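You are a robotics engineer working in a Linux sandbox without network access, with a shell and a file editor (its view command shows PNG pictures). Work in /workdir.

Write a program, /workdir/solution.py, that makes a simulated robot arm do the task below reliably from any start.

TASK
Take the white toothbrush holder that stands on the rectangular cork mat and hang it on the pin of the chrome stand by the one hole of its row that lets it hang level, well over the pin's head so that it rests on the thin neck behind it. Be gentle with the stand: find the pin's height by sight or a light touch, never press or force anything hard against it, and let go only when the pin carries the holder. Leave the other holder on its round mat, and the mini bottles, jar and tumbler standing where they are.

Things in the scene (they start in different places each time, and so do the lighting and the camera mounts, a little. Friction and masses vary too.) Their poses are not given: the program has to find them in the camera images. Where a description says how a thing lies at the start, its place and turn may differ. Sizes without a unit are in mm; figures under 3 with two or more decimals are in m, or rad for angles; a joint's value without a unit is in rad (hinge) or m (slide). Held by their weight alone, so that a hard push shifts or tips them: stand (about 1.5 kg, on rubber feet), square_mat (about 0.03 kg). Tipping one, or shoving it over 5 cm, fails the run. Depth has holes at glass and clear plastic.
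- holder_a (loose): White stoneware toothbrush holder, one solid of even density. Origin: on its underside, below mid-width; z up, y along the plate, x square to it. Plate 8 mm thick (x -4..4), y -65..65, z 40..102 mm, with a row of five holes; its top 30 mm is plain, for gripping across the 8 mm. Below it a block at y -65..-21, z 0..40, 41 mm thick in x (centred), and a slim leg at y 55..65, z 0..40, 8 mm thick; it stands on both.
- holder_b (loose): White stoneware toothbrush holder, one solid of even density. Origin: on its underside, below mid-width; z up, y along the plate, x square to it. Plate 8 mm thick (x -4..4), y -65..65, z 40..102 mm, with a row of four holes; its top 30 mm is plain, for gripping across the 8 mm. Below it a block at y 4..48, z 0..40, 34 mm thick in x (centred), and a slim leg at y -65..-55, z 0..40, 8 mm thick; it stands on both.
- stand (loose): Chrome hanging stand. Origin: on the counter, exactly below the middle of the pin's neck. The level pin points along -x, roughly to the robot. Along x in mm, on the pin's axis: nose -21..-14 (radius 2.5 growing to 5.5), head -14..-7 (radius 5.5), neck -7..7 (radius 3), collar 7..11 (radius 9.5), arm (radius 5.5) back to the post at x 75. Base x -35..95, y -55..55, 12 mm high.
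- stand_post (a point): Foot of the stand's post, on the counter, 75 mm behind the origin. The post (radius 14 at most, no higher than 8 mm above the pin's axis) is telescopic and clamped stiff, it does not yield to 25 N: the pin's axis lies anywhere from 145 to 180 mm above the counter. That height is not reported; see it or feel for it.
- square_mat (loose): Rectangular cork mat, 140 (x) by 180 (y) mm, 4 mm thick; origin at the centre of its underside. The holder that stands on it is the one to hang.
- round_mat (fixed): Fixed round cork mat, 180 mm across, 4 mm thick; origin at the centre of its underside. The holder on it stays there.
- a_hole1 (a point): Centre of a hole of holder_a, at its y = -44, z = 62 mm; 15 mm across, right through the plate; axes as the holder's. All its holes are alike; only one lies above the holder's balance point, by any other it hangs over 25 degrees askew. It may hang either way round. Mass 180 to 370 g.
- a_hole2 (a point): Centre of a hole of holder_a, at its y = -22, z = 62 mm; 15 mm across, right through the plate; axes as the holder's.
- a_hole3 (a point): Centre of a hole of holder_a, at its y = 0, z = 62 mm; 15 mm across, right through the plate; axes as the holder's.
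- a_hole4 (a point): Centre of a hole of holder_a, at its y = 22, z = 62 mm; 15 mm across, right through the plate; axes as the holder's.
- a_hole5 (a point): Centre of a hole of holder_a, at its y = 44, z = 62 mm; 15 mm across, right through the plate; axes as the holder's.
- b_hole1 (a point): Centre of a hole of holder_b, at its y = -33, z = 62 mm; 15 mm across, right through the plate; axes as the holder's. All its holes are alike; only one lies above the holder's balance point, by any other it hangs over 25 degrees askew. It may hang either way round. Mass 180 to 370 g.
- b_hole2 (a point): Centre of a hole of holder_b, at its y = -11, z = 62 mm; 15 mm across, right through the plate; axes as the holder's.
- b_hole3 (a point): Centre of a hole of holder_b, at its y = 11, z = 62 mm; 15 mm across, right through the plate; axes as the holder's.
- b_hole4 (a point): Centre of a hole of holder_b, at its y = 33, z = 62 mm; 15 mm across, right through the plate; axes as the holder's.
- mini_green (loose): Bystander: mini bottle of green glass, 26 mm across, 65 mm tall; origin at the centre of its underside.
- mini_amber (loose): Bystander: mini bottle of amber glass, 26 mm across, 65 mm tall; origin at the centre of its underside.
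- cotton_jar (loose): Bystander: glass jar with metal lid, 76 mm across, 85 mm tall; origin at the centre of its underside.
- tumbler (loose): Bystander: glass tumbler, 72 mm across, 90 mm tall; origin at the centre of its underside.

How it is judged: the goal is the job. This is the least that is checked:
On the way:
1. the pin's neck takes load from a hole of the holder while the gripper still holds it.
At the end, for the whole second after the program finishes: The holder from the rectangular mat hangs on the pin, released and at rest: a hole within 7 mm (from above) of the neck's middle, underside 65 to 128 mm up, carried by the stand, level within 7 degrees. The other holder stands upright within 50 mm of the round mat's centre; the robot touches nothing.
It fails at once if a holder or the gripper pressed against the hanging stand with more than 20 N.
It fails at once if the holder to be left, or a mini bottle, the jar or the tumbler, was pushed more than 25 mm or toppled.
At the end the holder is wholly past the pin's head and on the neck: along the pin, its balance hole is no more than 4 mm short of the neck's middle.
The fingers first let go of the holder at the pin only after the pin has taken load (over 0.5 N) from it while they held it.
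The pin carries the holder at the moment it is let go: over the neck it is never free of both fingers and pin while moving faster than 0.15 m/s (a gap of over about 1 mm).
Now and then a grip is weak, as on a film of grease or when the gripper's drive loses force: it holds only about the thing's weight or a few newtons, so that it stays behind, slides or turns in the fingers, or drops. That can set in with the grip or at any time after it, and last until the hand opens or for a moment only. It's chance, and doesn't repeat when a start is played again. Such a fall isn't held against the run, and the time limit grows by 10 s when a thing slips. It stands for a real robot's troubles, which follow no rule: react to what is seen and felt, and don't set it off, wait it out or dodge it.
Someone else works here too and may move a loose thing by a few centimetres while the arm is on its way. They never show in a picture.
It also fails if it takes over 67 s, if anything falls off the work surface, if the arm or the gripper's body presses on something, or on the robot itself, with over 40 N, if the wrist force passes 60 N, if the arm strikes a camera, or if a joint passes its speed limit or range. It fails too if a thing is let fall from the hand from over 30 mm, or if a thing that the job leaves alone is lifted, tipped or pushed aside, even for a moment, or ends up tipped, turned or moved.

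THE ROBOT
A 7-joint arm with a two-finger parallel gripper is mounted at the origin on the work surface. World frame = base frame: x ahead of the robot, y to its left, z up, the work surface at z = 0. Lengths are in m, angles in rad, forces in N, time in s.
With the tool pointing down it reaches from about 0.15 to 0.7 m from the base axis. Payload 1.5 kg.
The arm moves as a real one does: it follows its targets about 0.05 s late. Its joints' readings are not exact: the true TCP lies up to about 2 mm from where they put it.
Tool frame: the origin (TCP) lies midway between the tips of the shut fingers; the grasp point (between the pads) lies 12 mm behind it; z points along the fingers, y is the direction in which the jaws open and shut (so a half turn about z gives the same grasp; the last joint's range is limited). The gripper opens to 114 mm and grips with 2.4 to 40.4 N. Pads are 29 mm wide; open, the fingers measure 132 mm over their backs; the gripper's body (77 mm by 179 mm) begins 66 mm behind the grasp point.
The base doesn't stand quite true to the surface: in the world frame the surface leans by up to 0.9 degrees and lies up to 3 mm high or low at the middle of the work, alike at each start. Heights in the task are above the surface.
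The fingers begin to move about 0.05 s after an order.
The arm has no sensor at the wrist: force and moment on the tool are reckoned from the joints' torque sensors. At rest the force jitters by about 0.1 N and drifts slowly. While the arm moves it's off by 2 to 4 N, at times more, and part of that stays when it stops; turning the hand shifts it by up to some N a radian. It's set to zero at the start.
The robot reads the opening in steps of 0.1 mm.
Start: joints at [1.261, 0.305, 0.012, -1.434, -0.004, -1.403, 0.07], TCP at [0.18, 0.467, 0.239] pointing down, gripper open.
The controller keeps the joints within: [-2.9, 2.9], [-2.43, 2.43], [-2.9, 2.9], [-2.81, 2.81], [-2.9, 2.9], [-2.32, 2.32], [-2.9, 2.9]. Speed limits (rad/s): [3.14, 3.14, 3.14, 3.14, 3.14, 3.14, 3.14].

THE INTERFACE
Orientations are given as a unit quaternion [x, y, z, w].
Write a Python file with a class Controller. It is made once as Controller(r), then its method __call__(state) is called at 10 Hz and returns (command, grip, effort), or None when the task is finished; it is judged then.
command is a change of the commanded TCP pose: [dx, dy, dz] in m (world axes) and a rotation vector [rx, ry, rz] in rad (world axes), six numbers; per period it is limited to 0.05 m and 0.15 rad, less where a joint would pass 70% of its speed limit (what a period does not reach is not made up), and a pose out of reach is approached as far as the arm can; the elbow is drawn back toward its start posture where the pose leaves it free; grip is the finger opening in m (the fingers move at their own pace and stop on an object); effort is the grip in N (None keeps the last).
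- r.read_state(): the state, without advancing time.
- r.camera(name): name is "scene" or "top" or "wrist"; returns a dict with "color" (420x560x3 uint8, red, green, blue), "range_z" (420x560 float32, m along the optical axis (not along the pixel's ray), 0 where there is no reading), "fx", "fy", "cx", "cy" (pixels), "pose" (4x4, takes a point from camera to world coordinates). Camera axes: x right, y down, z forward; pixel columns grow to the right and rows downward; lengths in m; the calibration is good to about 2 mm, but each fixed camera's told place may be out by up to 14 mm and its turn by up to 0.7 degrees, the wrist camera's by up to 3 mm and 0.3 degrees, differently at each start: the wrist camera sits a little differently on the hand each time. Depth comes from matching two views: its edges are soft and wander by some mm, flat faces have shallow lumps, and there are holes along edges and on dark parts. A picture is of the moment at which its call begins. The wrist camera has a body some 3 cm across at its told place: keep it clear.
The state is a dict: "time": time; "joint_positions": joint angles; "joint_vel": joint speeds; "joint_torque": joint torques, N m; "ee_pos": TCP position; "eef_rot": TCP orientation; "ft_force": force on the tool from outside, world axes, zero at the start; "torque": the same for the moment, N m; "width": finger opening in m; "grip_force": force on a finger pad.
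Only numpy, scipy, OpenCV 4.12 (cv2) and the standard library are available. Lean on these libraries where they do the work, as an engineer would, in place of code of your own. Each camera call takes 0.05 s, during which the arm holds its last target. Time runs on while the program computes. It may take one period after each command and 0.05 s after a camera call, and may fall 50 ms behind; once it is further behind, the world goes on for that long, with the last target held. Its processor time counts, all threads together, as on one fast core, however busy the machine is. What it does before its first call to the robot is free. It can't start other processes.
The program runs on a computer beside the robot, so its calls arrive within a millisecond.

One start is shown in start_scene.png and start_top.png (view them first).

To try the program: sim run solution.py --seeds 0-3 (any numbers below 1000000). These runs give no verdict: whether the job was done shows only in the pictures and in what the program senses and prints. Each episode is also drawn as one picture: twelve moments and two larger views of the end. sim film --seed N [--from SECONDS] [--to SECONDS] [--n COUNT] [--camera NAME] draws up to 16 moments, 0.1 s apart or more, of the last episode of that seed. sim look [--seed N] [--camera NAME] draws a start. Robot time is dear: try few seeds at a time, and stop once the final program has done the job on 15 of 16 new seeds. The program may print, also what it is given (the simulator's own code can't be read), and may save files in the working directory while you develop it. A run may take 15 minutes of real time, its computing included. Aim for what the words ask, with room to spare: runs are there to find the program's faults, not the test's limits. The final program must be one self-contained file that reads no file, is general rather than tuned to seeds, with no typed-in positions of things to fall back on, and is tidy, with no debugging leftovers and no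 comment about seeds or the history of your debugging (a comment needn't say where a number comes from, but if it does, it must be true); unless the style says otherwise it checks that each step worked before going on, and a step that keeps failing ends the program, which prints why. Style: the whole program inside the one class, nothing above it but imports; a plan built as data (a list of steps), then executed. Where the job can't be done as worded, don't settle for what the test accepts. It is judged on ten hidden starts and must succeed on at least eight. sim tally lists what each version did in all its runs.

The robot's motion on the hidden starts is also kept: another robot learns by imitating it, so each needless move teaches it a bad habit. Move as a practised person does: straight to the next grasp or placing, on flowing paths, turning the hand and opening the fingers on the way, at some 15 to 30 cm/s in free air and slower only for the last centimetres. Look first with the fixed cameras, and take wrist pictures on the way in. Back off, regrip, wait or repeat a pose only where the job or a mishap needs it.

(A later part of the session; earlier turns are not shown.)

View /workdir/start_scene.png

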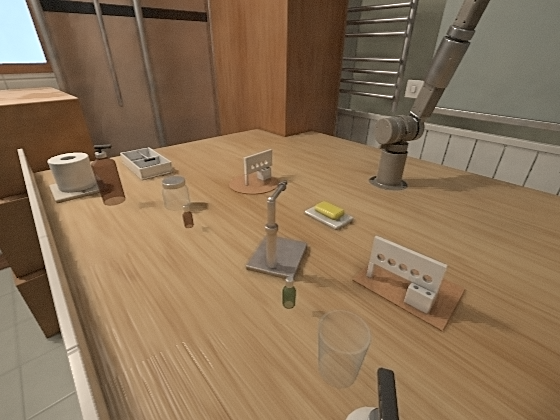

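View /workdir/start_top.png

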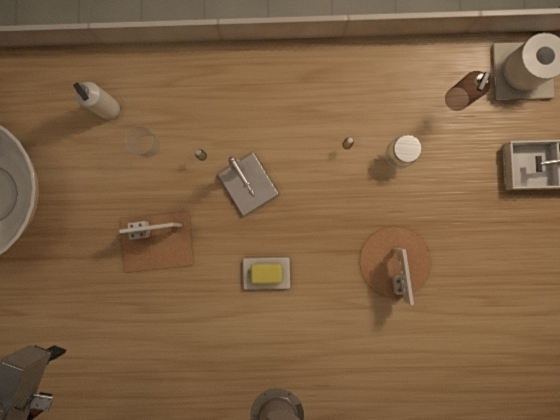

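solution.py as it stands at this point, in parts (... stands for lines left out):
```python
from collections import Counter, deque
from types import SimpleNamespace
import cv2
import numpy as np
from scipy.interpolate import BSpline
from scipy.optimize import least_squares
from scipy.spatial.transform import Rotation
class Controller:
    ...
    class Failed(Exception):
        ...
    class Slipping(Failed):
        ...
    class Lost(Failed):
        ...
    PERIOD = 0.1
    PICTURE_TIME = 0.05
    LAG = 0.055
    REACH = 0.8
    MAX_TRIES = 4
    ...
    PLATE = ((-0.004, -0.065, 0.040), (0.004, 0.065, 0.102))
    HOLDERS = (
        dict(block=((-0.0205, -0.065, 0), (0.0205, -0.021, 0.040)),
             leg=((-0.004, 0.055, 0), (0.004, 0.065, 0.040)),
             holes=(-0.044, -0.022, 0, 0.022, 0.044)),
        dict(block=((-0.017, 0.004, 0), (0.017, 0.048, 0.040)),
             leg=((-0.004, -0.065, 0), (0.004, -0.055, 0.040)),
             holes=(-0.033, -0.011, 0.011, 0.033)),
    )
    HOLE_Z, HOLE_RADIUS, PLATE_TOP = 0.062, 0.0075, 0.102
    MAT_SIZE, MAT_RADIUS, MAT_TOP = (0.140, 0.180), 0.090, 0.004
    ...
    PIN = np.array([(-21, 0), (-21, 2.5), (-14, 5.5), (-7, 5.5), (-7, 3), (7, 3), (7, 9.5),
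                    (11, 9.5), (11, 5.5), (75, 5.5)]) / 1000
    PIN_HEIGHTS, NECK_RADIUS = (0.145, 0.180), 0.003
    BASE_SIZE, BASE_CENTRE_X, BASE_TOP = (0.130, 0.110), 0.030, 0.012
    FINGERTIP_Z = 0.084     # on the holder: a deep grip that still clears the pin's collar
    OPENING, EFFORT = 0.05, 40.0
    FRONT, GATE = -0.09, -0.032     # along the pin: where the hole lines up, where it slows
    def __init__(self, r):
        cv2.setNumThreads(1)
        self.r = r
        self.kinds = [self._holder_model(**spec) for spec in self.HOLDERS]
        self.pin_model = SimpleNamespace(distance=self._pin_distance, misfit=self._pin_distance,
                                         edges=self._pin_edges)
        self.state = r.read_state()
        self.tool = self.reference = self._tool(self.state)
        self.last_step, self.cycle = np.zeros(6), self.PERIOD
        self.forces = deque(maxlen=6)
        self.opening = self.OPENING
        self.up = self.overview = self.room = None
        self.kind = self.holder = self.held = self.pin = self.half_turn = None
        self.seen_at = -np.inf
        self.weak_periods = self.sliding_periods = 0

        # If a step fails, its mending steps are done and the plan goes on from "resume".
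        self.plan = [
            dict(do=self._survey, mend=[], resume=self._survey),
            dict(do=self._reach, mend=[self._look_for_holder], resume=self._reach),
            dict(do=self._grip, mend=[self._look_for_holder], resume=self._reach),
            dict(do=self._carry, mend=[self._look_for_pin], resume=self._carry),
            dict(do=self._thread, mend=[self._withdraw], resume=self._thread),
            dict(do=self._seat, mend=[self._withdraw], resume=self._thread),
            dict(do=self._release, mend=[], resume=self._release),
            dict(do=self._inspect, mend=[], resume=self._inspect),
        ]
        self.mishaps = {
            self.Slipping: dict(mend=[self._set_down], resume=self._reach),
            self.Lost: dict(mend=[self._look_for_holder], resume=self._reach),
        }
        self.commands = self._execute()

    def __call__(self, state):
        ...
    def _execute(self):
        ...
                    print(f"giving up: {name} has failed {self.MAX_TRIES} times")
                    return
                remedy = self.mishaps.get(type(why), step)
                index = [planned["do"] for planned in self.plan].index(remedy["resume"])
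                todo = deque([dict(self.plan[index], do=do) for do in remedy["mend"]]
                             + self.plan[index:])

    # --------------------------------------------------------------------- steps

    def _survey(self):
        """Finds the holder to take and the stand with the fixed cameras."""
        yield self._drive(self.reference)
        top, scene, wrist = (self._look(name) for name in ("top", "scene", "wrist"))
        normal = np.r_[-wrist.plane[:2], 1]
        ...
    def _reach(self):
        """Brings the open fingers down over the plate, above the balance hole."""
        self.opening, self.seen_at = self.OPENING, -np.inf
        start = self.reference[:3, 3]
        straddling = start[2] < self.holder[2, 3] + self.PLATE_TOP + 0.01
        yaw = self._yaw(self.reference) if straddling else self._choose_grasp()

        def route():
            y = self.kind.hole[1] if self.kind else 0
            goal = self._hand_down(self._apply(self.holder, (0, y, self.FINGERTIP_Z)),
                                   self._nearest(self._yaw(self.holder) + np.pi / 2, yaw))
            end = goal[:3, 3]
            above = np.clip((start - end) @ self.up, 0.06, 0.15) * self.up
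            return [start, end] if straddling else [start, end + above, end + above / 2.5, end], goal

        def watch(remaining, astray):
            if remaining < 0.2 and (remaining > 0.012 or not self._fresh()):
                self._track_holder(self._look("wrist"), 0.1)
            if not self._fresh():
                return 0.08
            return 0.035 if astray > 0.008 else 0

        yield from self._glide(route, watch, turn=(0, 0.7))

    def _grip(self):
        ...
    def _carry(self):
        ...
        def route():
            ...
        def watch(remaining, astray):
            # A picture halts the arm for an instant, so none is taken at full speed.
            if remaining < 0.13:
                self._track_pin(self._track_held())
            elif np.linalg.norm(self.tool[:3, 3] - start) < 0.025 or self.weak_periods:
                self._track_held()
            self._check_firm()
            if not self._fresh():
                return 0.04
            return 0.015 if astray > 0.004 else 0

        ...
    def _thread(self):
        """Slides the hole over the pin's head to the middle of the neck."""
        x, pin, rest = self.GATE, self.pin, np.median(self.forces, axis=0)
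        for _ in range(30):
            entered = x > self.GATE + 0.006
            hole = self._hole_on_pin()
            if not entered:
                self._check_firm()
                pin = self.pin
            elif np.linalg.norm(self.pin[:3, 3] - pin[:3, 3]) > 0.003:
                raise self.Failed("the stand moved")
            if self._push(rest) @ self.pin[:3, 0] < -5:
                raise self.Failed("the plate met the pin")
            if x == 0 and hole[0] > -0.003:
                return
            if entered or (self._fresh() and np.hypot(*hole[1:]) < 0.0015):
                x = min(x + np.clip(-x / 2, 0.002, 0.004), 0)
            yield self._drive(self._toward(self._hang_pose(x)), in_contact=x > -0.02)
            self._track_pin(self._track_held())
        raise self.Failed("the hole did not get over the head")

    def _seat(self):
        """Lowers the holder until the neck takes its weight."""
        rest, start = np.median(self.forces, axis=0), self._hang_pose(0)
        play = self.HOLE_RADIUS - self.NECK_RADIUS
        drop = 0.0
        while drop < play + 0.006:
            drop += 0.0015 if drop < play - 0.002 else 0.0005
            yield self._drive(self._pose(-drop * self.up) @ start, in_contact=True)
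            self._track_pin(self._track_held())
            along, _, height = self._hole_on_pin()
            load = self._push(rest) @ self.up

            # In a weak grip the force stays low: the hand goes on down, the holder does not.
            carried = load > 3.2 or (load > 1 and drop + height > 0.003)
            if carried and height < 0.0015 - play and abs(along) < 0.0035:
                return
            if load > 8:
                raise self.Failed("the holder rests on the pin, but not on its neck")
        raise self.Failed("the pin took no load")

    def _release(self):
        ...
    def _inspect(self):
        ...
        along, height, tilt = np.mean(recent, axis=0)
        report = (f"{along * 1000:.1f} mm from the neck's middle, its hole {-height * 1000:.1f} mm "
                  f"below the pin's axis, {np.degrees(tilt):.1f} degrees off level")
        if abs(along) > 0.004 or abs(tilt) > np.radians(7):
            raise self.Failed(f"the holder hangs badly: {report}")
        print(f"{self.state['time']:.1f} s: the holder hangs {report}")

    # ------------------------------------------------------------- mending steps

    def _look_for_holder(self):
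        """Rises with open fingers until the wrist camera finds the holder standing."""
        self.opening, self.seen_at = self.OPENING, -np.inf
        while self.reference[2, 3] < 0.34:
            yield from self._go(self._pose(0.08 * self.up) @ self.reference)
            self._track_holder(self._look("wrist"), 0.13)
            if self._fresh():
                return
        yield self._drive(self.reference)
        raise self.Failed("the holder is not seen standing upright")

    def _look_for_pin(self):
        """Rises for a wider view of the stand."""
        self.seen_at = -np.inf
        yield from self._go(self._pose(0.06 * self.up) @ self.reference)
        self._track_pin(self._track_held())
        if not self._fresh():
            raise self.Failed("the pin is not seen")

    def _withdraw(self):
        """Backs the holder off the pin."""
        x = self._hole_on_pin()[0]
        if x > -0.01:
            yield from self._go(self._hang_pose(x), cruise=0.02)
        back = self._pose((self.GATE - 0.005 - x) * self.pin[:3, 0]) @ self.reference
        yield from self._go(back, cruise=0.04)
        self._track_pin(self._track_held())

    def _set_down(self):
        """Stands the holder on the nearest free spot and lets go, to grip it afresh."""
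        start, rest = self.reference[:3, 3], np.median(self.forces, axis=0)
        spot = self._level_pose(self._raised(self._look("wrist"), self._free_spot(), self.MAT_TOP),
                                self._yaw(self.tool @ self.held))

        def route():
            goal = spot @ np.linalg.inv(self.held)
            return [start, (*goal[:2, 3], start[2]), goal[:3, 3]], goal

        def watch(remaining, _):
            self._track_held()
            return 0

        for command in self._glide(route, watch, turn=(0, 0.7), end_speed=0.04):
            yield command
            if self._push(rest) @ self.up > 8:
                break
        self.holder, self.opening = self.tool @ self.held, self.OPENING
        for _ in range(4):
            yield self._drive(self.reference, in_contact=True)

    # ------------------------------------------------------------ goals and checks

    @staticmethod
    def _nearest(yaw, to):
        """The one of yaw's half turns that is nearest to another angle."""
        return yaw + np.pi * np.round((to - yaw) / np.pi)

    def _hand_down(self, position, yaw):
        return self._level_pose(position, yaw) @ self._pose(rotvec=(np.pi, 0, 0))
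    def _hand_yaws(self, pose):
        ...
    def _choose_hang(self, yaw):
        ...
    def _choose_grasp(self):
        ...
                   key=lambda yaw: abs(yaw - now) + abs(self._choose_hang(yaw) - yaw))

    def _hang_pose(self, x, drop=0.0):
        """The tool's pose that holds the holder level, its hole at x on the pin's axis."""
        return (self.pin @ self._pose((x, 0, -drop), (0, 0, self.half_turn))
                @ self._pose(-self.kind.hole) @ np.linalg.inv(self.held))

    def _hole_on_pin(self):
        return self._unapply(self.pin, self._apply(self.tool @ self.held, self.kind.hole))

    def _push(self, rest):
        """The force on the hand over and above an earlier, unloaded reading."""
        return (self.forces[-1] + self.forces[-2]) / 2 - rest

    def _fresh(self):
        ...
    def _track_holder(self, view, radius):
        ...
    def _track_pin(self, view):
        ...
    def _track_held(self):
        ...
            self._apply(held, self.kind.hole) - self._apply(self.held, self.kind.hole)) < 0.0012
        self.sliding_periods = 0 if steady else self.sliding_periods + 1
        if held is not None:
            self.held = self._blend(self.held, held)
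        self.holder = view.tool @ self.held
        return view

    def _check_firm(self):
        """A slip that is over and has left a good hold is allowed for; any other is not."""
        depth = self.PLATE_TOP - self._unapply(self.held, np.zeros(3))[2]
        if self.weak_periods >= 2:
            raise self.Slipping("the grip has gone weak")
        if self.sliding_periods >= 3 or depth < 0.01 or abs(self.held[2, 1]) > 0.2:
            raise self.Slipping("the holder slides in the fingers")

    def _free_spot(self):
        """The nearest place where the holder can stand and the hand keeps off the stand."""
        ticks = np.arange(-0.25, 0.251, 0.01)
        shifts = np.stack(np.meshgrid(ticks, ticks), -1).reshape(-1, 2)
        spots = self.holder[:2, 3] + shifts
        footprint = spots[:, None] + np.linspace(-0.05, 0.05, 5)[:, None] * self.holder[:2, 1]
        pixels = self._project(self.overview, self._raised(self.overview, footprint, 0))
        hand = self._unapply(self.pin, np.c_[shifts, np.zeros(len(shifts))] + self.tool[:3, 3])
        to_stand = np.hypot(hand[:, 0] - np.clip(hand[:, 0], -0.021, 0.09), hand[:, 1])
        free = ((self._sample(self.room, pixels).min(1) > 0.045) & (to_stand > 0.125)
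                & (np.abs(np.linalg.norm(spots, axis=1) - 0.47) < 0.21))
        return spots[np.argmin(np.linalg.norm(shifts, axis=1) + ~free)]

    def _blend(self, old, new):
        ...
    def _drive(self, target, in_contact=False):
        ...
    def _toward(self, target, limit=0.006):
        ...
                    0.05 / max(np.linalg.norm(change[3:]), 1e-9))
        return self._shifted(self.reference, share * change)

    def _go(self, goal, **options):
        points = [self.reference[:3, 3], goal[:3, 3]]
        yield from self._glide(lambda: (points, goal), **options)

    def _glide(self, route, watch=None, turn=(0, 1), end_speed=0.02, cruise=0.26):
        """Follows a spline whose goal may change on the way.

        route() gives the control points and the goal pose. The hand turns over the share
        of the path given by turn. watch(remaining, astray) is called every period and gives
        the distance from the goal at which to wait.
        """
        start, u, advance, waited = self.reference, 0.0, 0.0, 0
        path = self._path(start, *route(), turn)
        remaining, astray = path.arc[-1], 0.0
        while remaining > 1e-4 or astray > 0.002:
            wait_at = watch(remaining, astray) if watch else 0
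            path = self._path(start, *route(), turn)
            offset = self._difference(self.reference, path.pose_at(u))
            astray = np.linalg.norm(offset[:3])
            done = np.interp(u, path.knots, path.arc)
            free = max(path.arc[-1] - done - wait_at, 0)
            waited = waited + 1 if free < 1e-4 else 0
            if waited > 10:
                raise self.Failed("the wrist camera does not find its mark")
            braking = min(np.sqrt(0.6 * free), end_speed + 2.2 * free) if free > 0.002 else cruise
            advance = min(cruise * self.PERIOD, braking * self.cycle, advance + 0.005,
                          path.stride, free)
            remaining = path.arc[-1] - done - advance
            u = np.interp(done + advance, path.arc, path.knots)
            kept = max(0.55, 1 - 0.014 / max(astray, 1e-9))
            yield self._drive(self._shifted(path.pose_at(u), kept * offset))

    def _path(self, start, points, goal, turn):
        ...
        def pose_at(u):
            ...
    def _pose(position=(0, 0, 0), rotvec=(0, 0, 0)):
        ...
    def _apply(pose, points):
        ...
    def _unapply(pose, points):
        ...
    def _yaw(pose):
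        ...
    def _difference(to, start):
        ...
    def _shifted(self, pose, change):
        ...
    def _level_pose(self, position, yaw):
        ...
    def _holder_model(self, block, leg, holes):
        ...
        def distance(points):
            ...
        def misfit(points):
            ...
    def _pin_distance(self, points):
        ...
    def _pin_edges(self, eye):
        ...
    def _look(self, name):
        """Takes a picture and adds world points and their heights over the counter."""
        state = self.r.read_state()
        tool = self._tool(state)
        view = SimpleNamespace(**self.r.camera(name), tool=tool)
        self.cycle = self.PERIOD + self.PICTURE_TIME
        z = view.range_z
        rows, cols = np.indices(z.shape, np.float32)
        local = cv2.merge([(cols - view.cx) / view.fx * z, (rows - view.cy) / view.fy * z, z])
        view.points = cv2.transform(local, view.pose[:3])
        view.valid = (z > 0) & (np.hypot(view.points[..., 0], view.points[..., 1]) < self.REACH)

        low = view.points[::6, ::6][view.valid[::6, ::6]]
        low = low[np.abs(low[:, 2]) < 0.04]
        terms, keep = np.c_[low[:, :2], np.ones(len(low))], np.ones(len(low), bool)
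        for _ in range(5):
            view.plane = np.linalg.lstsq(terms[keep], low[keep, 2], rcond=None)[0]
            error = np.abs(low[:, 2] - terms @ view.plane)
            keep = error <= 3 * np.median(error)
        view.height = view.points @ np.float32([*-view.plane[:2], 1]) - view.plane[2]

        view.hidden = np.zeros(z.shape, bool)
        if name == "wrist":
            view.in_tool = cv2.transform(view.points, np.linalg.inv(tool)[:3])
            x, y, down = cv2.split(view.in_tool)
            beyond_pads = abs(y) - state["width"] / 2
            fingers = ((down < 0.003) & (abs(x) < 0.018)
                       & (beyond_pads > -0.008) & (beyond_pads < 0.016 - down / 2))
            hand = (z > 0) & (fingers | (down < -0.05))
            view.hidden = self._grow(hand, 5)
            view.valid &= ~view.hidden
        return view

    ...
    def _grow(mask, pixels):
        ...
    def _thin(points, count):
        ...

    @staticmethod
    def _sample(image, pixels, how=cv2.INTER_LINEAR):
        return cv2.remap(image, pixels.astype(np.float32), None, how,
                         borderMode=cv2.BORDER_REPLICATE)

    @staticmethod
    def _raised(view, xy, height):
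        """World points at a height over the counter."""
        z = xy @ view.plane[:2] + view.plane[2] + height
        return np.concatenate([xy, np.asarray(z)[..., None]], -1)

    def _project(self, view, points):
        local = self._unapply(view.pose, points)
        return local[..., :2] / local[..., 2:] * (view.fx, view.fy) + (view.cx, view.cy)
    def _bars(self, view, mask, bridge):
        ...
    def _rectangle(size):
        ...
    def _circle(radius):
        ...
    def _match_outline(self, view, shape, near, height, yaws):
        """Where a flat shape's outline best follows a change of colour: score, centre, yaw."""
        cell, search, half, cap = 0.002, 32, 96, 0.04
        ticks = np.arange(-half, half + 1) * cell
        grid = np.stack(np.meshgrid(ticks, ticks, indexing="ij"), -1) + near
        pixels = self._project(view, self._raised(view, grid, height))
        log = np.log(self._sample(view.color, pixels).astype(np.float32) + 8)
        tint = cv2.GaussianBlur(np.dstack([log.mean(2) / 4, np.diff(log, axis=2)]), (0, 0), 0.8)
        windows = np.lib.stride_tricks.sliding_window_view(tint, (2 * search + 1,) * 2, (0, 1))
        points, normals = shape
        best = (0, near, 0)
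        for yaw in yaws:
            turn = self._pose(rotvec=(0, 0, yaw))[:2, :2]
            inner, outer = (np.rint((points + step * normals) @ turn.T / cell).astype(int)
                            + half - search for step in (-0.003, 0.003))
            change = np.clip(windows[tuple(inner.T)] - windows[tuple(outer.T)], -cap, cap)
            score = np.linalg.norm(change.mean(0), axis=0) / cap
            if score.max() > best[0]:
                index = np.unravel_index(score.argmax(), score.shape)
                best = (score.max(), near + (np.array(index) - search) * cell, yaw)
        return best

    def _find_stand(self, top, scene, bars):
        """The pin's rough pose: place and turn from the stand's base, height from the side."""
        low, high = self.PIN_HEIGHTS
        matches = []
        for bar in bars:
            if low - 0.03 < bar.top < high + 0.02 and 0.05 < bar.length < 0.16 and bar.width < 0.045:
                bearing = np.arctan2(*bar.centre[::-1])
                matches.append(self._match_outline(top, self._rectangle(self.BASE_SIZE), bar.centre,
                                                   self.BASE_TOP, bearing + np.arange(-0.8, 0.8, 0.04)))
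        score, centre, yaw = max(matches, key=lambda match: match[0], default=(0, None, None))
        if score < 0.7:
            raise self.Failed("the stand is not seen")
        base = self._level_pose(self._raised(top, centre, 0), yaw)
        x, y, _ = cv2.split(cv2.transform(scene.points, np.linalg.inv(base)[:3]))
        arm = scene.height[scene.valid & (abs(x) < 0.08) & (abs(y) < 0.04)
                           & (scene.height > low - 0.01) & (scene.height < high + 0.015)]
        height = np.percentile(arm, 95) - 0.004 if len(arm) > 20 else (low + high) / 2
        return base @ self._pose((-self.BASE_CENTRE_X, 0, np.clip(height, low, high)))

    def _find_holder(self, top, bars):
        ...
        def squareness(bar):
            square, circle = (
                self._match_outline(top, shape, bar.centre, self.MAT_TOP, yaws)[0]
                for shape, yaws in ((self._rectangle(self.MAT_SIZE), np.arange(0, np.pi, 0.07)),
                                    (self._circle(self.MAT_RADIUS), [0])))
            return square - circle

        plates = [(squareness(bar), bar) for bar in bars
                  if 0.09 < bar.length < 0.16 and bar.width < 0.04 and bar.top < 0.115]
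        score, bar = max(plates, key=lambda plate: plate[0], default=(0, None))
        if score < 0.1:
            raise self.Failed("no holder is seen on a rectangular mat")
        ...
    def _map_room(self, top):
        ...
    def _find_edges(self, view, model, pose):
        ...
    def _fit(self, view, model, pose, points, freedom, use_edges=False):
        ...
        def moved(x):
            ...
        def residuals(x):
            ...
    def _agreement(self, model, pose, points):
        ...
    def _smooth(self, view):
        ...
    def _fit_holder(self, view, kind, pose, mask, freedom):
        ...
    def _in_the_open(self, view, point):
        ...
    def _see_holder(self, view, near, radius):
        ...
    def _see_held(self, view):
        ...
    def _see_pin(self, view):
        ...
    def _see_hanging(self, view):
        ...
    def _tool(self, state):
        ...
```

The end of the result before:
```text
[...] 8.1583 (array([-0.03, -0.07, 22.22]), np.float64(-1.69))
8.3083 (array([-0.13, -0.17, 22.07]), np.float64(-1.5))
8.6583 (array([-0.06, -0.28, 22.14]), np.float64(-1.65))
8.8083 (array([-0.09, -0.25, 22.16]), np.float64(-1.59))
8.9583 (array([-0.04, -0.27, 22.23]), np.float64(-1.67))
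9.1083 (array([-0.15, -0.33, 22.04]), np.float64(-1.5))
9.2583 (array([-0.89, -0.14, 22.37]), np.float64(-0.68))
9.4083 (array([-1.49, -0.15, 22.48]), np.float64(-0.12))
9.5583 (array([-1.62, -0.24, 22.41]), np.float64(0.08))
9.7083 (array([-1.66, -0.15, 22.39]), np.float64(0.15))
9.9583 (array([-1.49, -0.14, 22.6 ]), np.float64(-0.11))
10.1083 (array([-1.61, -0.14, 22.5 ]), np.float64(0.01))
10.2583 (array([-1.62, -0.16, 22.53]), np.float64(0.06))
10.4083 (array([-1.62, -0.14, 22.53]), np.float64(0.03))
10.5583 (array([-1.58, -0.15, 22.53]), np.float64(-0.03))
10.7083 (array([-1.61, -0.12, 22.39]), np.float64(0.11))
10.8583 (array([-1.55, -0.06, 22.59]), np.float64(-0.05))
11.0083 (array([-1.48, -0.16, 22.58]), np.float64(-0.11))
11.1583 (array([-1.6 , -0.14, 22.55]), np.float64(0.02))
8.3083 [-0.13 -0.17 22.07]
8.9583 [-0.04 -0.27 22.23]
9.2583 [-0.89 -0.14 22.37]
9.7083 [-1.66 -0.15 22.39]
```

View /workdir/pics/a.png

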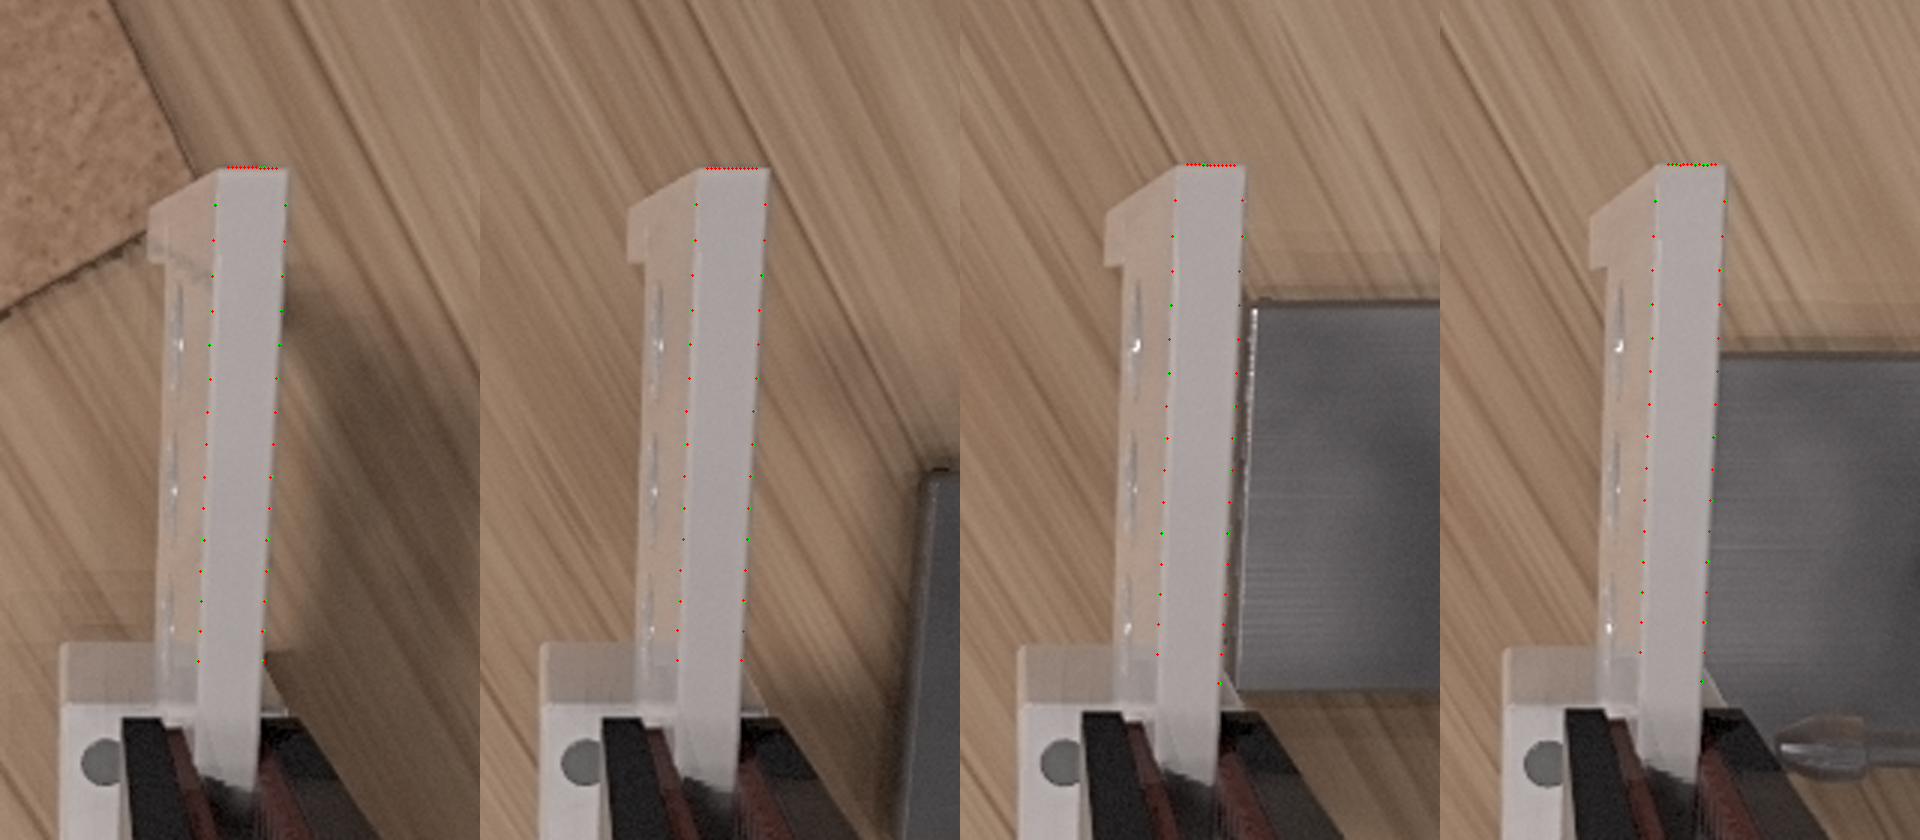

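```bash
cd /workdir; python3 - <<'E'
s=open('solution.py').read()
def rep(a,b):
    global s
    assert s.count(a)==1,a
    s=s.replace(a,b)
def between(a,b,new):
    global s
    i=s.index(a);j=s.index(b,i);s=s[:i]+new+s[j:]
between("    def _look_for_holder(","    def _look_for_pin(",'''    def _look_for_holder(self):
        """Rises with open fingers until the wrist camera finds the holder standing."""
        self.opening, self.seen_at = self.OPENING, -np.inf
        rise = self._pose((0.33 - self.reference[2, 3]) * self.up)
        for command in self._go(rise @ self.reference, cruise=0.2):
            yield command
            self._track_holder(self._look("wrist"), 0.13)
            if self._fresh():
                return
        raise self.Failed("the holder is not seen standing upright")

''')
between("    def _withdraw(","    # ------------------------------------------------------------ goals",'''    def _withdraw(self):
        """Backs the holder off the pin."""
        x = self._hole_on_pin(self.reference)[0]
        if x > -0.01:
            yield from self._go(self._hang_pose(x), cruise=0.02)
        back = self._pose((self.GATE - 0.012 - x) * self.pin[:3, 0])
        yield from self._go(back @ self.reference, cruise=0.05)
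        self._track_pin(self._track_held())

    def _set_down(self):
        """Stands the holder on the nearest free spot and lets go, to grip it afresh."""
        start, rest = self.reference[:3, 3], np.median(self.forces, axis=0)
        coast = 2 * self.last_step[:3] * (1, 1, 0)
        spot = self._level_pose(self._raised(self.counter, self._free_spot(coast), self.MAT_TOP),
                                self._yaw(self.holder))

        def route():
            goal = spot @ np.linalg.inv(self.held)
            return [start, start + coast, (*goal[:2, 3], start[2]), goal[:3, 3]], goal

        def watch(remaining, _):
            if remaining < 0.05 or self.state["width"] < 0.004:
                self._track_held()
            return 0

        for command in self._glide(route, watch, end_speed=0.04,
                                   stride=np.linalg.norm(coast) / 2):
            yield command
            if self._push(rest) @ self.up > 8:
                break
        self.holder, self.opening = self.tool @ self.held, self.OPENING
        for _ in range(4):
            yield self._drive(self.reference, in_contact=True)

''')
rep('''    def _hole_on_pin(self):
        return self._unapply(self.pin, self._apply(self.tool @ self.held, self.kind.hole))''','''    def _hole_on_pin(self, tool):
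        return self._unapply(self.pin, self._apply(tool @ self.held, self.kind.hole))''')
s=s.replace("self._hole_on_pin()","self._hole_on_pin(self.tool)")
rep('''            if self._push(rest) @ self.pin[:3, 0] < -5:
''','''            resistance = -self._push(rest) @ self.pin[:3, 0]
            if entered and resistance > (3 if x - hole[0] > 0.005 else 5):
''')
rep('''            if not entered:
                self._check_firm()''','''            if not entered:
                self._check_firm(near_pin=True)''')
rep("            self._check_firm()\n","            self._check_firm(near_pin=remaining < 0.07)\n")
rep("def _check_firm(self):","def _check_firm(self, near_pin):")
rep('''"""A slip that is over and has left a good hold is allowed for; any other is not."""''','''"""Allows for a slip that is over, and for a weak grip if the pin is the nearer rest."""''')
rep("if self.weak_periods >= 2:","if self.weak_periods >= 2 and not near_pin:")
rep("def _free_spot(self):","def _free_spot(self, coast):")
rep("return spots[np.argmin(np.linalg.norm(shifts, axis=1) + ~free)]","return spots[np.argmin(np.linalg.norm(shifts - coast[:2], axis=1) + ~free)]")
rep("        spots = self.holder[:2, 3] + shifts\n","        spots = (self.tool @ self.held)[:2, 3] + shifts\n")
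rep('''    def _raised(view, xy, height):
        """World points at a height over the counter."""
        z = xy @ view.plane[:2] + view.plane[2] + height''','''    def _raised(plane, xy, height):
        """World points at a height over the counter's plane."""
        z = xy @ plane[:2] + plane[2] + height''')
s=s.replace("self._raised(view,","self._raised(view.plane,").replace("self._raised(top,","self._raised(top.plane,").replace("self._raised(self.overview,","self._raised(self.overview.plane,")
rep('''        if name == "wrist":
''','''        if name == "wrist":
            self.counter = view.plane
''')
rep("self.up = self.overview = self.room = None","self.up = self.counter = self.overview = self.room = None")
rep("        yield from self._glide(lambda: (points, goal), **options)","        return self._glide(lambda: (points, goal), **options)")
rep("end_speed=0.02, cruise=0.26):","end_speed=0.02, cruise=0.26, stride=0.0):")
between("        start, u, advance, waited","    # ----------------------------------------------------------",'''        start, u, waited = self.reference, 0.0, 0
        remaining, astray = self._path(start, *route(), turn).arc[-1], 0.0
        while True:
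            wait_at = watch(remaining, astray) if watch else 0
            path = self._path(start, *route(), turn)
            offset = self._difference(self.reference, path.pose_at(u))
            astray = np.linalg.norm(offset[:3])
            closing = min(0.45, 0.012 / max(astray, 1e-9))
            done = np.interp(u, path.knots, path.arc)
            free = max(path.arc[-1] - done - wait_at, 0)
            waited = waited + 1 if free < 1e-4 else 0
            if waited > 10:
                raise self.Failed("the wrist camera does not find its mark")

            # Slow down in good time for bends and for the end.
            ahead = path.knots >= u
            bends = np.sqrt(path.limit[ahead] ** 2 + 0.8 * np.abs(path.arc[ahead] - done)).min()
            speed = min(bends, np.sqrt(0.6 * free), end_speed + 2.2 * free)
            stride = min(cruise * self.PERIOD - closing * astray / 2, stride + 0.005,
                         max(speed * self.cycle, stride - 0.008, 0.002), path.stride)
            stride = min(max(stride, 0), free)
            remaining = path.arc[-1] - done - stride
            u = np.interp(done + stride, path.arc, path.knots)
            yield self._drive(self._shifted(path.pose_at(u), (1 - closing) * offset))
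            if remaining < 1e-4 and astray < 0.002:
                return

    def _path(self, start, points, goal, turn):
        """A spline's poses and arc lengths, and the speeds that its bends and turn allow."""
        degree, knots = min(2, len(points) - 1), np.linspace(0, 1, 200)
        joints = np.pad(np.linspace(0, 1, len(points) - degree + 1), degree, mode="edge")
        curve = BSpline(joints, np.array(points), degree)
        arc = np.r_[0, (np.linalg.norm(np.diff(curve(knots), axis=0), axis=1) + 1e-6).cumsum()]
        heading = np.gradient(curve(knots), arc, axis=0)
        bend = np.linalg.norm(np.gradient(heading, arc, axis=0), axis=1)
        spin = self._difference(goal, start)[3:]

        def pose_at(u):
            share = np.interp(np.interp(u, knots, arc) / arc[-1], turn, (0, 1))
            pose = self._pose(rotvec=spin * share ** 2 * (3 - 2 * share)) @ start
            pose[:3, 3] = curve(u)
            return pose

        stride = 0.075 * arc[-1] * (turn[1] - turn[0]) / max(np.linalg.norm(spin), 1e-6)
        return SimpleNamespace(pose_at=pose_at, knots=knots, arc=arc, stride=stride,
                               limit=np.sqrt(0.7 / np.clip(bend, 0.1, 200)))

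''')
rep('''        yaw = self._yaw(self.reference) if straddling else self._choose_grasp()
''','''        yaw = self._yaw(self.reference) if straddling else self._choose_grasp()
        if self._to_stand(self.holder[:3, 3]) < 0.08:
            yield self._drive(self.reference)
            raise self.Failed("the holder stands too near the stand for the hand")
''')
rep('''        hand = self._unapply(self.pin, np.c_[shifts, np.zeros(len(shifts))] + self.tool[:3, 3])
        to_stand = np.hypot(hand[:, 0] - np.clip(hand[:, 0], -0.021, 0.09), hand[:, 1])
''','''        to_stand = self._to_stand(self.tool[:3, 3] + np.pad(shifts, ((0, 0), (0, 1))))
''')
rep('''    def _free_spot(''','''    def _to_stand(self, points):
        """The distance, seen from above, to the pin and its arm."""
        x, y, _ = self._unapply(self.pin, points).T
        return np.hypot(x - np.clip(x, self.PIN[0, 0], self.PIN[-1, 0]), y)

    def _free_spot(''')
open('solution.py','w').write(s)
E
sed -n 1,480p solution.py
```

```text
from collections import Counter, deque
from types import SimpleNamespace

import cv2
import numpy as np
from scipy.interpolate import BSpline
from scipy.optimize import least_squares
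from scipy.spatial.transform import Rotation


class Controller:
    """Hangs the holder from the rectangular mat on the stand's pin by its balance hole.

    The fixed cameras say which holder to take and roughly where things are. On the way
    in, models of the holder and of the pin are fitted to the wrist camera's pictures.
    Hole and pin are measured by that one camera, so its mounting error cancels.

    Poses are 4x4 matrices. The pin's frame is the stand's, raised to the pin's axis.
    Steps are generators that yield one command per period.
    """

    class Failed(Exception):
        """A step did not work."""

    class Slipping(Failed):
        """The holder is still in the fingers, but not firmly."""

    class Lost(Failed):
        """The holder has left the fingers."""

    PERIOD = 0.1
    PICTURE_TIME = 0.05
    LAG = 0.055
    REACH = 0.8
    MAX_TRIES = 4

    # Holders: boxes as (low corner, high corner) and the y of each hole.
    PLATE = ((-0.004, -0.065, 0.040), (0.004, 0.065, 0.102))
    HOLDERS = (
        dict(block=((-0.0205, -0.065, 0), (0.0205, -0.021, 0.040)),
             leg=((-0.004, 0.055, 0), (0.004, 0.065, 0.040)),
             holes=(-0.044, -0.022, 0, 0.022, 0.044)),
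        dict(block=((-0.017, 0.004, 0), (0.017, 0.048, 0.040)),
             leg=((-0.004, -0.065, 0), (0.004, -0.055, 0.040)),
             holes=(-0.033, -0.011, 0.011, 0.033)),
    )
    HOLE_Z, HOLE_RADIUS, PLATE_TOP = 0.062, 0.0075, 0.102
    MAT_SIZE, MAT_RADIUS, MAT_TOP = (0.140, 0.180), 0.090, 0.004

    # Stand: the pin's profile as (x, radius) from the nose to the post, and the base.
    PIN = np.array([(-21, 0), (-21, 2.5), (-14, 5.5), (-7, 5.5), (-7, 3), (7, 3), (7, 9.5),
                    (11, 9.5), (11, 5.5), (75, 5.5)]) / 1000
    PIN_HEIGHTS, NECK_RADIUS = (0.145, 0.180), 0.003
    BASE_SIZE, BASE_CENTRE_X, BASE_TOP = (0.130, 0.110), 0.030, 0.012

    FINGERTIP_Z = 0.084     # on the holder: a deep grip that still clears the pin's collar
    OPENING, EFFORT = 0.05, 40.0
    FRONT, GATE = -0.09, -0.032     # along the pin: where the hole lines up, where it slows

    def __init__(self, r):
        cv2.setNumThreads(1)
        self.r = r
        self.kinds = [self._holder_model(**spec) for spec in self.HOLDERS]
        self.pin_model = SimpleNamespace(distance=self._pin_distance, misfit=self._pin_distance,
                                         edges=self._pin_edges)
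        self.state = r.read_state()
        self.tool = self.reference = self._tool(self.state)
        self.last_step, self.cycle = np.zeros(6), self.PERIOD
        self.forces = deque(maxlen=6)
        self.opening = self.OPENING
        self.up = self.counter = self.overview = self.room = None
        self.kind = self.holder = self.held = self.pin = self.half_turn = None
        self.seen_at = -np.inf
        self.weak_periods = self.sliding_periods = 0

        # If a step fails, its mending steps are done and the plan goes on from "resume".
        self.plan = [
            dict(do=self._survey, mend=[], resume=self._survey),
            dict(do=self._reach, mend=[self._look_for_holder], resume=self._reach),
            dict(do=self._grip, mend=[self._look_for_holder], resume=self._reach),
            dict(do=self._carry, mend=[self._look_for_pin], resume=self._carry),
            dict(do=self._thread, mend=[self._withdraw], resume=self._thread),
            dict(do=self._seat, mend=[self._withdraw], resume=self._thread),
            dict(do=self._release, mend=[], resume=self._release),
            dict(do=self._inspect, mend=[], resume=self._inspect),
        ]
        self.mishaps = {
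            self.Slipping: dict(mend=[self._set_down], resume=self._reach),
            self.Lost: dict(mend=[self._look_for_holder], resume=self._reach),
        }
        self.commands = self._execute()

    def __call__(self, state):
        self.state, self.tool = state, self._tool(state)
        self.forces.append(state["ft_force"])
        self.weak_periods = 0 if state["grip_force"] > self.EFFORT / 2 else self.weak_periods + 1
        self.cycle = self.PERIOD
        command = next(self.commands, None)
        return None if command is None else (command, self.opening, self.EFFORT)

    def _execute(self):
        todo, failures = deque(self.plan), Counter()
        while todo:
            step = todo.popleft()
            name = step["do"].__name__.strip("_")
            try:
                yield from step["do"]()
            except self.Failed as why:
                print(f"{self.state['time']:.1f} s: {name}: {why}")
                failures[name] += 1
                if failures[name] == self.MAX_TRIES:
                    print(f"giving up: {name} has failed {self.MAX_TRIES} times")
                    return
                remedy = self.mishaps.get(type(why), step)
                index = [planned["do"] for planned in self.plan].index(remedy["resume"])
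                todo = deque([dict(self.plan[index], do=do) for do in remedy["mend"]]
                             + self.plan[index:])

    # --------------------------------------------------------------------- steps

    def _survey(self):
        """Finds the holder to take and the stand with the fixed cameras."""
        yield self._drive(self.reference)
        top, scene, wrist = (self._look(name) for name in ("top", "scene", "wrist"))
        normal = np.r_[-wrist.plane[:2], 1]
        self.up = normal / np.linalg.norm(normal)
        bars = self._bars(top, top.valid & (top.height > 0.055), 3)
        self.pin = self._find_stand(top, scene, bars)
        self.holder = self._find_holder(top, bars)
        self.overview, self.room = top, self._map_room(top)

    def _reach(self):
        """Brings the open fingers down over the plate, above the balance hole."""
        self.opening, self.seen_at = self.OPENING, -np.inf
        start = self.reference[:3, 3]
        straddling = start[2] < self.holder[2, 3] + self.PLATE_TOP + 0.01
        yaw = self._yaw(self.reference) if straddling else self._choose_grasp()
        if self._to_stand(self.holder[:3, 3]) < 0.08:
            yield self._drive(self.reference)
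            raise self.Failed("the holder stands too near the stand for the hand")

        def route():
            y = self.kind.hole[1] if self.kind else 0
            goal = self._hand_down(self._apply(self.holder, (0, y, self.FINGERTIP_Z)),
                                   self._nearest(self._yaw(self.holder) + np.pi / 2, yaw))
            end = goal[:3, 3]
            above = np.clip((start - end) @ self.up, 0.06, 0.15) * self.up
            return [start, end] if straddling else [start, end + above, end + above / 2.5, end], goal

        def watch(remaining, astray):
            if remaining < 0.2 and (remaining > 0.012 or not self._fresh()):
                self._track_holder(self._look("wrist"), 0.1)
            if not self._fresh():
                return 0.08
            return 0.035 if astray > 0.008 else 0

        yield from self._glide(route, watch, turn=(0, 0.7))

    def _grip(self):
        """Shuts the fingers on the plate and measures how it sits in them."""
        self.opening = 0.0
        for _ in range(12):
            yield self._drive(self.reference, in_contact=self.state["width"] < 0.02)
            if self.state["grip_force"] > 0.8 * self.EFFORT:
                break
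        else:
            raise self.Failed("the fingers do not grip firmly")
        if not 0.006 < self.state["width"] < 0.011:
            raise self.Failed(f"the fingers stopped at {self.state['width'] * 1000:.1f} mm")
        self.held = np.linalg.inv(self.tool) @ self.holder
        held = self._see_held(self._look("wrist"))
        if held is None:
            raise self.Failed("the holder is not seen in the fingers")
        self.held, self.sliding_periods = held, 0

    def _carry(self):
        """Lifts the holder and swings it round until its hole faces the pin's nose."""
        start, yaw = self.reference[:3, 3], self._yaw(self.reference)
        facing = self._yaw(self.reference @ self.held) + self._choose_hang(yaw) - yaw
        self.half_turn = self._nearest(0, facing - self._yaw(self.pin))
        self.seen_at = -np.inf

        def route():
            goal = self._hang_pose(self.GATE)
            x, y, z = self._unapply(self.pin, start)
            end = self._unapply(self.pin, goal[:3, 3])
            corners = [(x, y, end[2])] if z < end[2] else []
            if x > self.FRONT:
                corners.append((self.FRONT, np.clip(y, -0.13, 0.13), end[2]))
            corners += [end + (self.FRONT - self.GATE, 0, 0.01), end - (0.02, 0, 0), end]
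            return [start, *self._apply(self.pin, corners)], goal

        def watch(remaining, astray):
            # A picture halts the arm for an instant, so none is taken at full speed.
            if remaining < 0.13:
                self._track_pin(self._track_held())
            elif np.linalg.norm(self.tool[:3, 3] - start) < 0.025 or self.weak_periods:
                self._track_held()
            self._check_firm(near_pin=remaining < 0.07)
            if not self._fresh():
                return 0.04
            return 0.015 if astray > 0.004 else 0

        yield from self._glide(route, watch, turn=(0.15, 0.8), end_speed=0.03)

    def _thread(self):
        """Slides the hole over the pin's head to the middle of the neck."""
        x, pin, rest = self.GATE, self.pin, np.median(self.forces, axis=0)
        for _ in range(30):
            entered = x > self.GATE + 0.006
            hole = self._hole_on_pin(self.tool)
            if not entered:
                self._check_firm(near_pin=True)
                pin = self.pin
            elif np.linalg.norm(self.pin[:3, 3] - pin[:3, 3]) > 0.003:
                raise self.Failed("the stand moved")
            resistance = -self._push(rest) @ self.pin[:3, 0]
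            if entered and resistance > (3 if x - hole[0] > 0.005 else 5):
                raise self.Failed("the plate met the pin")
            if x == 0 and hole[0] > -0.003:
                return
            if entered or (self._fresh() and np.hypot(*hole[1:]) < 0.0015):
                x = min(x + np.clip(-x / 2, 0.002, 0.004), 0)
            yield self._drive(self._toward(self._hang_pose(x)), in_contact=x > -0.02)
            self._track_pin(self._track_held())
        raise self.Failed("the hole did not get over the head")

    def _seat(self):
        """Lowers the holder until the neck takes its weight."""
        rest, start = np.median(self.forces, axis=0), self._hang_pose(0)
        play = self.HOLE_RADIUS - self.NECK_RADIUS
        drop = 0.0
        while drop < play + 0.006:
            drop += 0.0015 if drop < play - 0.002 else 0.0005
            yield self._drive(self._pose(-drop * self.up) @ start, in_contact=True)
            self._track_pin(self._track_held())
            along, _, height = self._hole_on_pin(self.tool)
            load = self._push(rest) @ self.up

            # In a weak grip the force stays low: the hand goes on down, the holder does not.
            carried = load > 3.2 or (load > 1 and drop + height > 0.003)
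            if carried and height < 0.0015 - play and abs(along) < 0.0035:
                return
            if load > 8:
                raise self.Failed("the holder rests on the pin, but not on its neck")
        raise self.Failed("the pin took no load")

    def _release(self):
        """Lets go and rises, once the fingers are too wide to brush the holder."""
        self.opening = self.OPENING
        for _ in range(10):
            yield self._drive(self.reference, in_contact=True)
            if self.state["width"] > 0.028:
                break
        else:
            raise self.Failed("the fingers do not open")
        yield from self._go(self._pose(0.055 * self.up) @ self.reference, end_speed=0.05)

    def _inspect(self):
        """Checks that the holder hangs still and level on the neck."""
        recent = deque(maxlen=3)
        for _ in range(30):
            recent.append(self._see_hanging(self._look("wrist")))
            if len(recent) == 3 and (np.ptp(recent, axis=0) < (0.0008, 0.001, 0.015)).all():
                break
            yield self._drive(self.reference)
        else:
            raise self.Failed("the holder keeps swinging")
        along, height, tilt = np.mean(recent, axis=0)
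        report = (f"{along * 1000:.1f} mm from the neck's middle, its hole {-height * 1000:.1f} mm "
                  f"below the pin's axis, {np.degrees(tilt):.1f} degrees off level")
        if abs(along) > 0.004 or abs(tilt) > np.radians(7):
            raise self.Failed(f"the holder hangs badly: {report}")
        print(f"{self.state['time']:.1f} s: the holder hangs {report}")

    # ------------------------------------------------------------- mending steps

    def _look_for_holder(self):
        """Rises with open fingers until the wrist camera finds the holder standing."""
        self.opening, self.seen_at = self.OPENING, -np.inf
        rise = self._pose((0.33 - self.reference[2, 3]) * self.up)
        for command in self._go(rise @ self.reference, cruise=0.2):
            yield command
            self._track_holder(self._look("wrist"), 0.13)
            if self._fresh():
                return
        raise self.Failed("the holder is not seen standing upright")

    def _look_for_pin(self):
        """Rises for a wider view of the stand."""
        self.seen_at = -np.inf
        yield from self._go(self._pose(0.06 * self.up) @ self.reference)
        self._track_pin(self._track_held())
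        if not self._fresh():
            raise self.Failed("the pin is not seen")

    def _withdraw(self):
        """Backs the holder off the pin."""
        x = self._hole_on_pin(self.reference)[0]
        if x > -0.01:
            yield from self._go(self._hang_pose(x), cruise=0.02)
        back = self._pose((self.GATE - 0.012 - x) * self.pin[:3, 0])
        yield from self._go(back @ self.reference, cruise=0.05)
        self._track_pin(self._track_held())

    def _set_down(self):
        """Stands the holder on the nearest free spot and lets go, to grip it afresh."""
        start, rest = self.reference[:3, 3], np.median(self.forces, axis=0)
        coast = 2 * self.last_step[:3] * (1, 1, 0)
        spot = self._level_pose(self._raised(self.counter, self._free_spot(coast), self.MAT_TOP),
                                self._yaw(self.holder))

        def route():
            goal = spot @ np.linalg.inv(self.held)
            return [start, start + coast, (*goal[:2, 3], start[2]), goal[:3, 3]], goal

        def watch(remaining, _):
            if remaining < 0.05 or self.state["width"] < 0.004:
                self._track_held()
            return 0

        for command in self._glide(route, watch, end_speed=0.04,
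                                   stride=np.linalg.norm(coast) / 2):
            yield command
            if self._push(rest) @ self.up > 8:
                break
        self.holder, self.opening = self.tool @ self.held, self.OPENING
        for _ in range(4):
            yield self._drive(self.reference, in_contact=True)

    # ------------------------------------------------------------ goals and checks

    @staticmethod
    def _nearest(yaw, to):
        """The one of yaw's half turns that is nearest to another angle."""
        return yaw + np.pi * np.round((to - yaw) / np.pi)

    def _hand_down(self, position, yaw):
        return self._level_pose(position, yaw) @ self._pose(rotvec=(np.pi, 0, 0))

    def _hand_yaws(self, pose):
        """The hand's yaws, square to a pose's x axis, that the last joint allows there."""
        bearing = np.arctan2(pose[1, 3], pose[0, 3])
        yaws = self._nearest(self._yaw(pose) + np.pi / 2, bearing) + np.pi * np.arange(-1, 2)
        return yaws[np.abs(yaws - bearing) < 2.45]

    def _choose_hang(self, yaw):
        return min(self._hand_yaws(self.pin), key=lambda hang: abs(hang - yaw))

    def _choose_grasp(self):
        now = self._yaw(self.reference)
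        return min(self._hand_yaws(self.holder),
                   key=lambda yaw: abs(yaw - now) + abs(self._choose_hang(yaw) - yaw))

    def _hang_pose(self, x, drop=0.0):
        """The tool's pose that holds the holder level, its hole at x on the pin's axis."""
        return (self.pin @ self._pose((x, 0, -drop), (0, 0, self.half_turn))
                @ self._pose(-self.kind.hole) @ np.linalg.inv(self.held))

    def _hole_on_pin(self, tool):
        return self._unapply(self.pin, self._apply(tool @ self.held, self.kind.hole))

    def _push(self, rest):
        """The force on the hand over and above an earlier, unloaded reading."""
        return (self.forces[-1] + self.forces[-2]) / 2 - rest

    def _fresh(self):
        """Whether the wrist camera has just seen the thing that the hand is making for."""
        return self.state["time"] - self.seen_at < 0.5

    def _track_holder(self, view, radius):
        found = self._see_holder(view, self.holder[:2, 3], radius)
        if found:
            (self.kind, self.holder), self.seen_at = found, self.state["time"]

    def _track_pin(self, view):
        pin = self._see_pin(view)
        if pin is not None:
            self.pin, self.seen_at = self._blend(self.pin, pin), self.state["time"]

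    def _track_held(self):
        """Measures afresh how the holder sits in the fingers; returns the picture."""
        if self.state["width"] < 0.004:
            raise self.Lost("the fingers are empty")
        view = self._look("wrist")
        held = self._see_held(view)
        steady = held is not None and np.linalg.norm(
            self._apply(held, self.kind.hole) - self._apply(self.held, self.kind.hole)) < 0.0012
        self.sliding_periods = 0 if steady else self.sliding_periods + 1
        if held is not None:
            self.held = self._blend(self.held, held)
        self.holder = view.tool @ self.held
        return view

    def _check_firm(self, near_pin):
        """Allows for a slip that is over, and for a weak grip if the pin is the nearer rest."""
        depth = self.PLATE_TOP - self._unapply(self.held, np.zeros(3))[2]
        if self.weak_periods >= 2 and not near_pin:
            raise self.Slipping("the grip has gone weak")
        if self.sliding_periods >= 3 or depth < 0.01 or abs(self.held[2, 1]) > 0.2:
            raise self.Slipping("the holder slides in the fingers")

    def _to_stand(self, points):
        """The distance, seen from above, to the pin and its arm."""
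        x, y, _ = self._unapply(self.pin, points).T
        return np.hypot(x - np.clip(x, self.PIN[0, 0], self.PIN[-1, 0]), y)

    def _free_spot(self, coast):
        """The nearest place where the holder can stand and the hand keeps off the stand."""
        ticks = np.arange(-0.25, 0.251, 0.01)
        shifts = np.stack(np.meshgrid(ticks, ticks), -1).reshape(-1, 2)
        spots = (self.tool @ self.held)[:2, 3] + shifts
        footprint = spots[:, None] + np.linspace(-0.05, 0.05, 5)[:, None] * self.holder[:2, 1]
        pixels = self._project(self.overview, self._raised(self.overview.plane, footprint, 0))
        to_stand = self._to_stand(self.tool[:3, 3] + np.pad(shifts, ((0, 0), (0, 1))))
        free = ((self._sample(self.room, pixels).min(1) > 0.045) & (to_stand > 0.125)
                & (np.abs(np.linalg.norm(spots, axis=1) - 0.47) < 0.21))
        return spots[np.argmin(np.linalg.norm(shifts - coast[:2], axis=1) + ~free)]

    def _blend(self, old, new):
        """Averages out noise, but follows a real move at once."""
        change = self._difference(new, old)
        if np.linalg.norm(change[:3]) > 0.0015 or np.linalg.norm(change[3:]) > 0.02:
            return new
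        return self._shifted(old, change / 2)

    # -------------------------------------------------------------------- motion

    def _drive(self, target, in_contact=False):
        """The command that moves on to target. In free air it trims the arm's steady error."""
        step = self._difference(target, self.reference)
        error = (self._difference(self.reference, self.tool)
                 - self.LAG / self.PERIOD * self.last_step)
        for part in (slice(0, 3), slice(3, 6)):
            moving = self.last_step[part]
            error[part] -= moving * (moving @ error[part]) / (moving @ moving + 0.004 ** 2)
        even = np.exp(-np.sum((step - self.last_step)[:3] ** 2) / 0.003 ** 2)
        trim = 0 if in_contact else 0.15 * even * np.clip(error, -0.002, 0.002)
        self.reference, self.last_step = target, step
        return step + trim

    def _toward(self, target, limit=0.006):
        change = self._difference(target, self.reference)
        share = min(1, limit / max(np.linalg.norm(change[:3]), 1e-9),
                    0.05 / max(np.linalg.norm(change[3:]), 1e-9))
        return self._shifted(self.reference, share * change)

    def _go(self, goal, **options):
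        points = [self.reference[:3, 3], goal[:3, 3]]
        return self._glide(lambda: (points, goal), **options)

    def _glide(self, route, watch=None, turn=(0, 1), end_speed=0.02, cruise=0.26, stride=0.0):
        """Follows a spline whose goal may change on the way.

        route() gives the control points and the goal pose. The hand turns over the share
        of the path given by turn. watch(remaining, astray) is called every period and gives
        the distance from the goal at which to wait.
        """
        start, u, waited = self.reference, 0.0, 0
        remaining, astray = self._path(start, *route(), turn).arc[-1], 0.0
        while True:
            wait_at = watch(remaining, astray) if watch else 0
            path = self._path(start, *route(), turn)
            offset = self._difference(self.reference, path.pose_at(u))
            astray = np.linalg.norm(offset[:3])
            closing = min(0.45, 0.012 / max(astray, 1e-9))
            done = np.interp(u, path.knots, path.arc)
            free = max(path.arc[-1] - done - wait_at, 0)
            waited = waited + 1 if free < 1e-4 else 0
            if waited > 10:
                raise self.Failed("the wrist camera does not find its mark")

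            # Slow down in good time for bends and for the end.
            ahead = path.knots >= u
            bends = np.sqrt(path.limit[ahead] ** 2 + 0.8 * np.abs(path.arc[ahead] - done)).min()
            speed = min(bends, np.sqrt(0.6 * free), end_speed + 2.2 * free)
            stride = min(cruise * self.PERIOD - closing * astray / 2, stride + 0.005,
                         max(speed * self.cycle, stride - 0.008, 0.002), path.stride)
            stride = min(max(stride, 0), free)
            remaining = path.arc[-1] - done - stride
```

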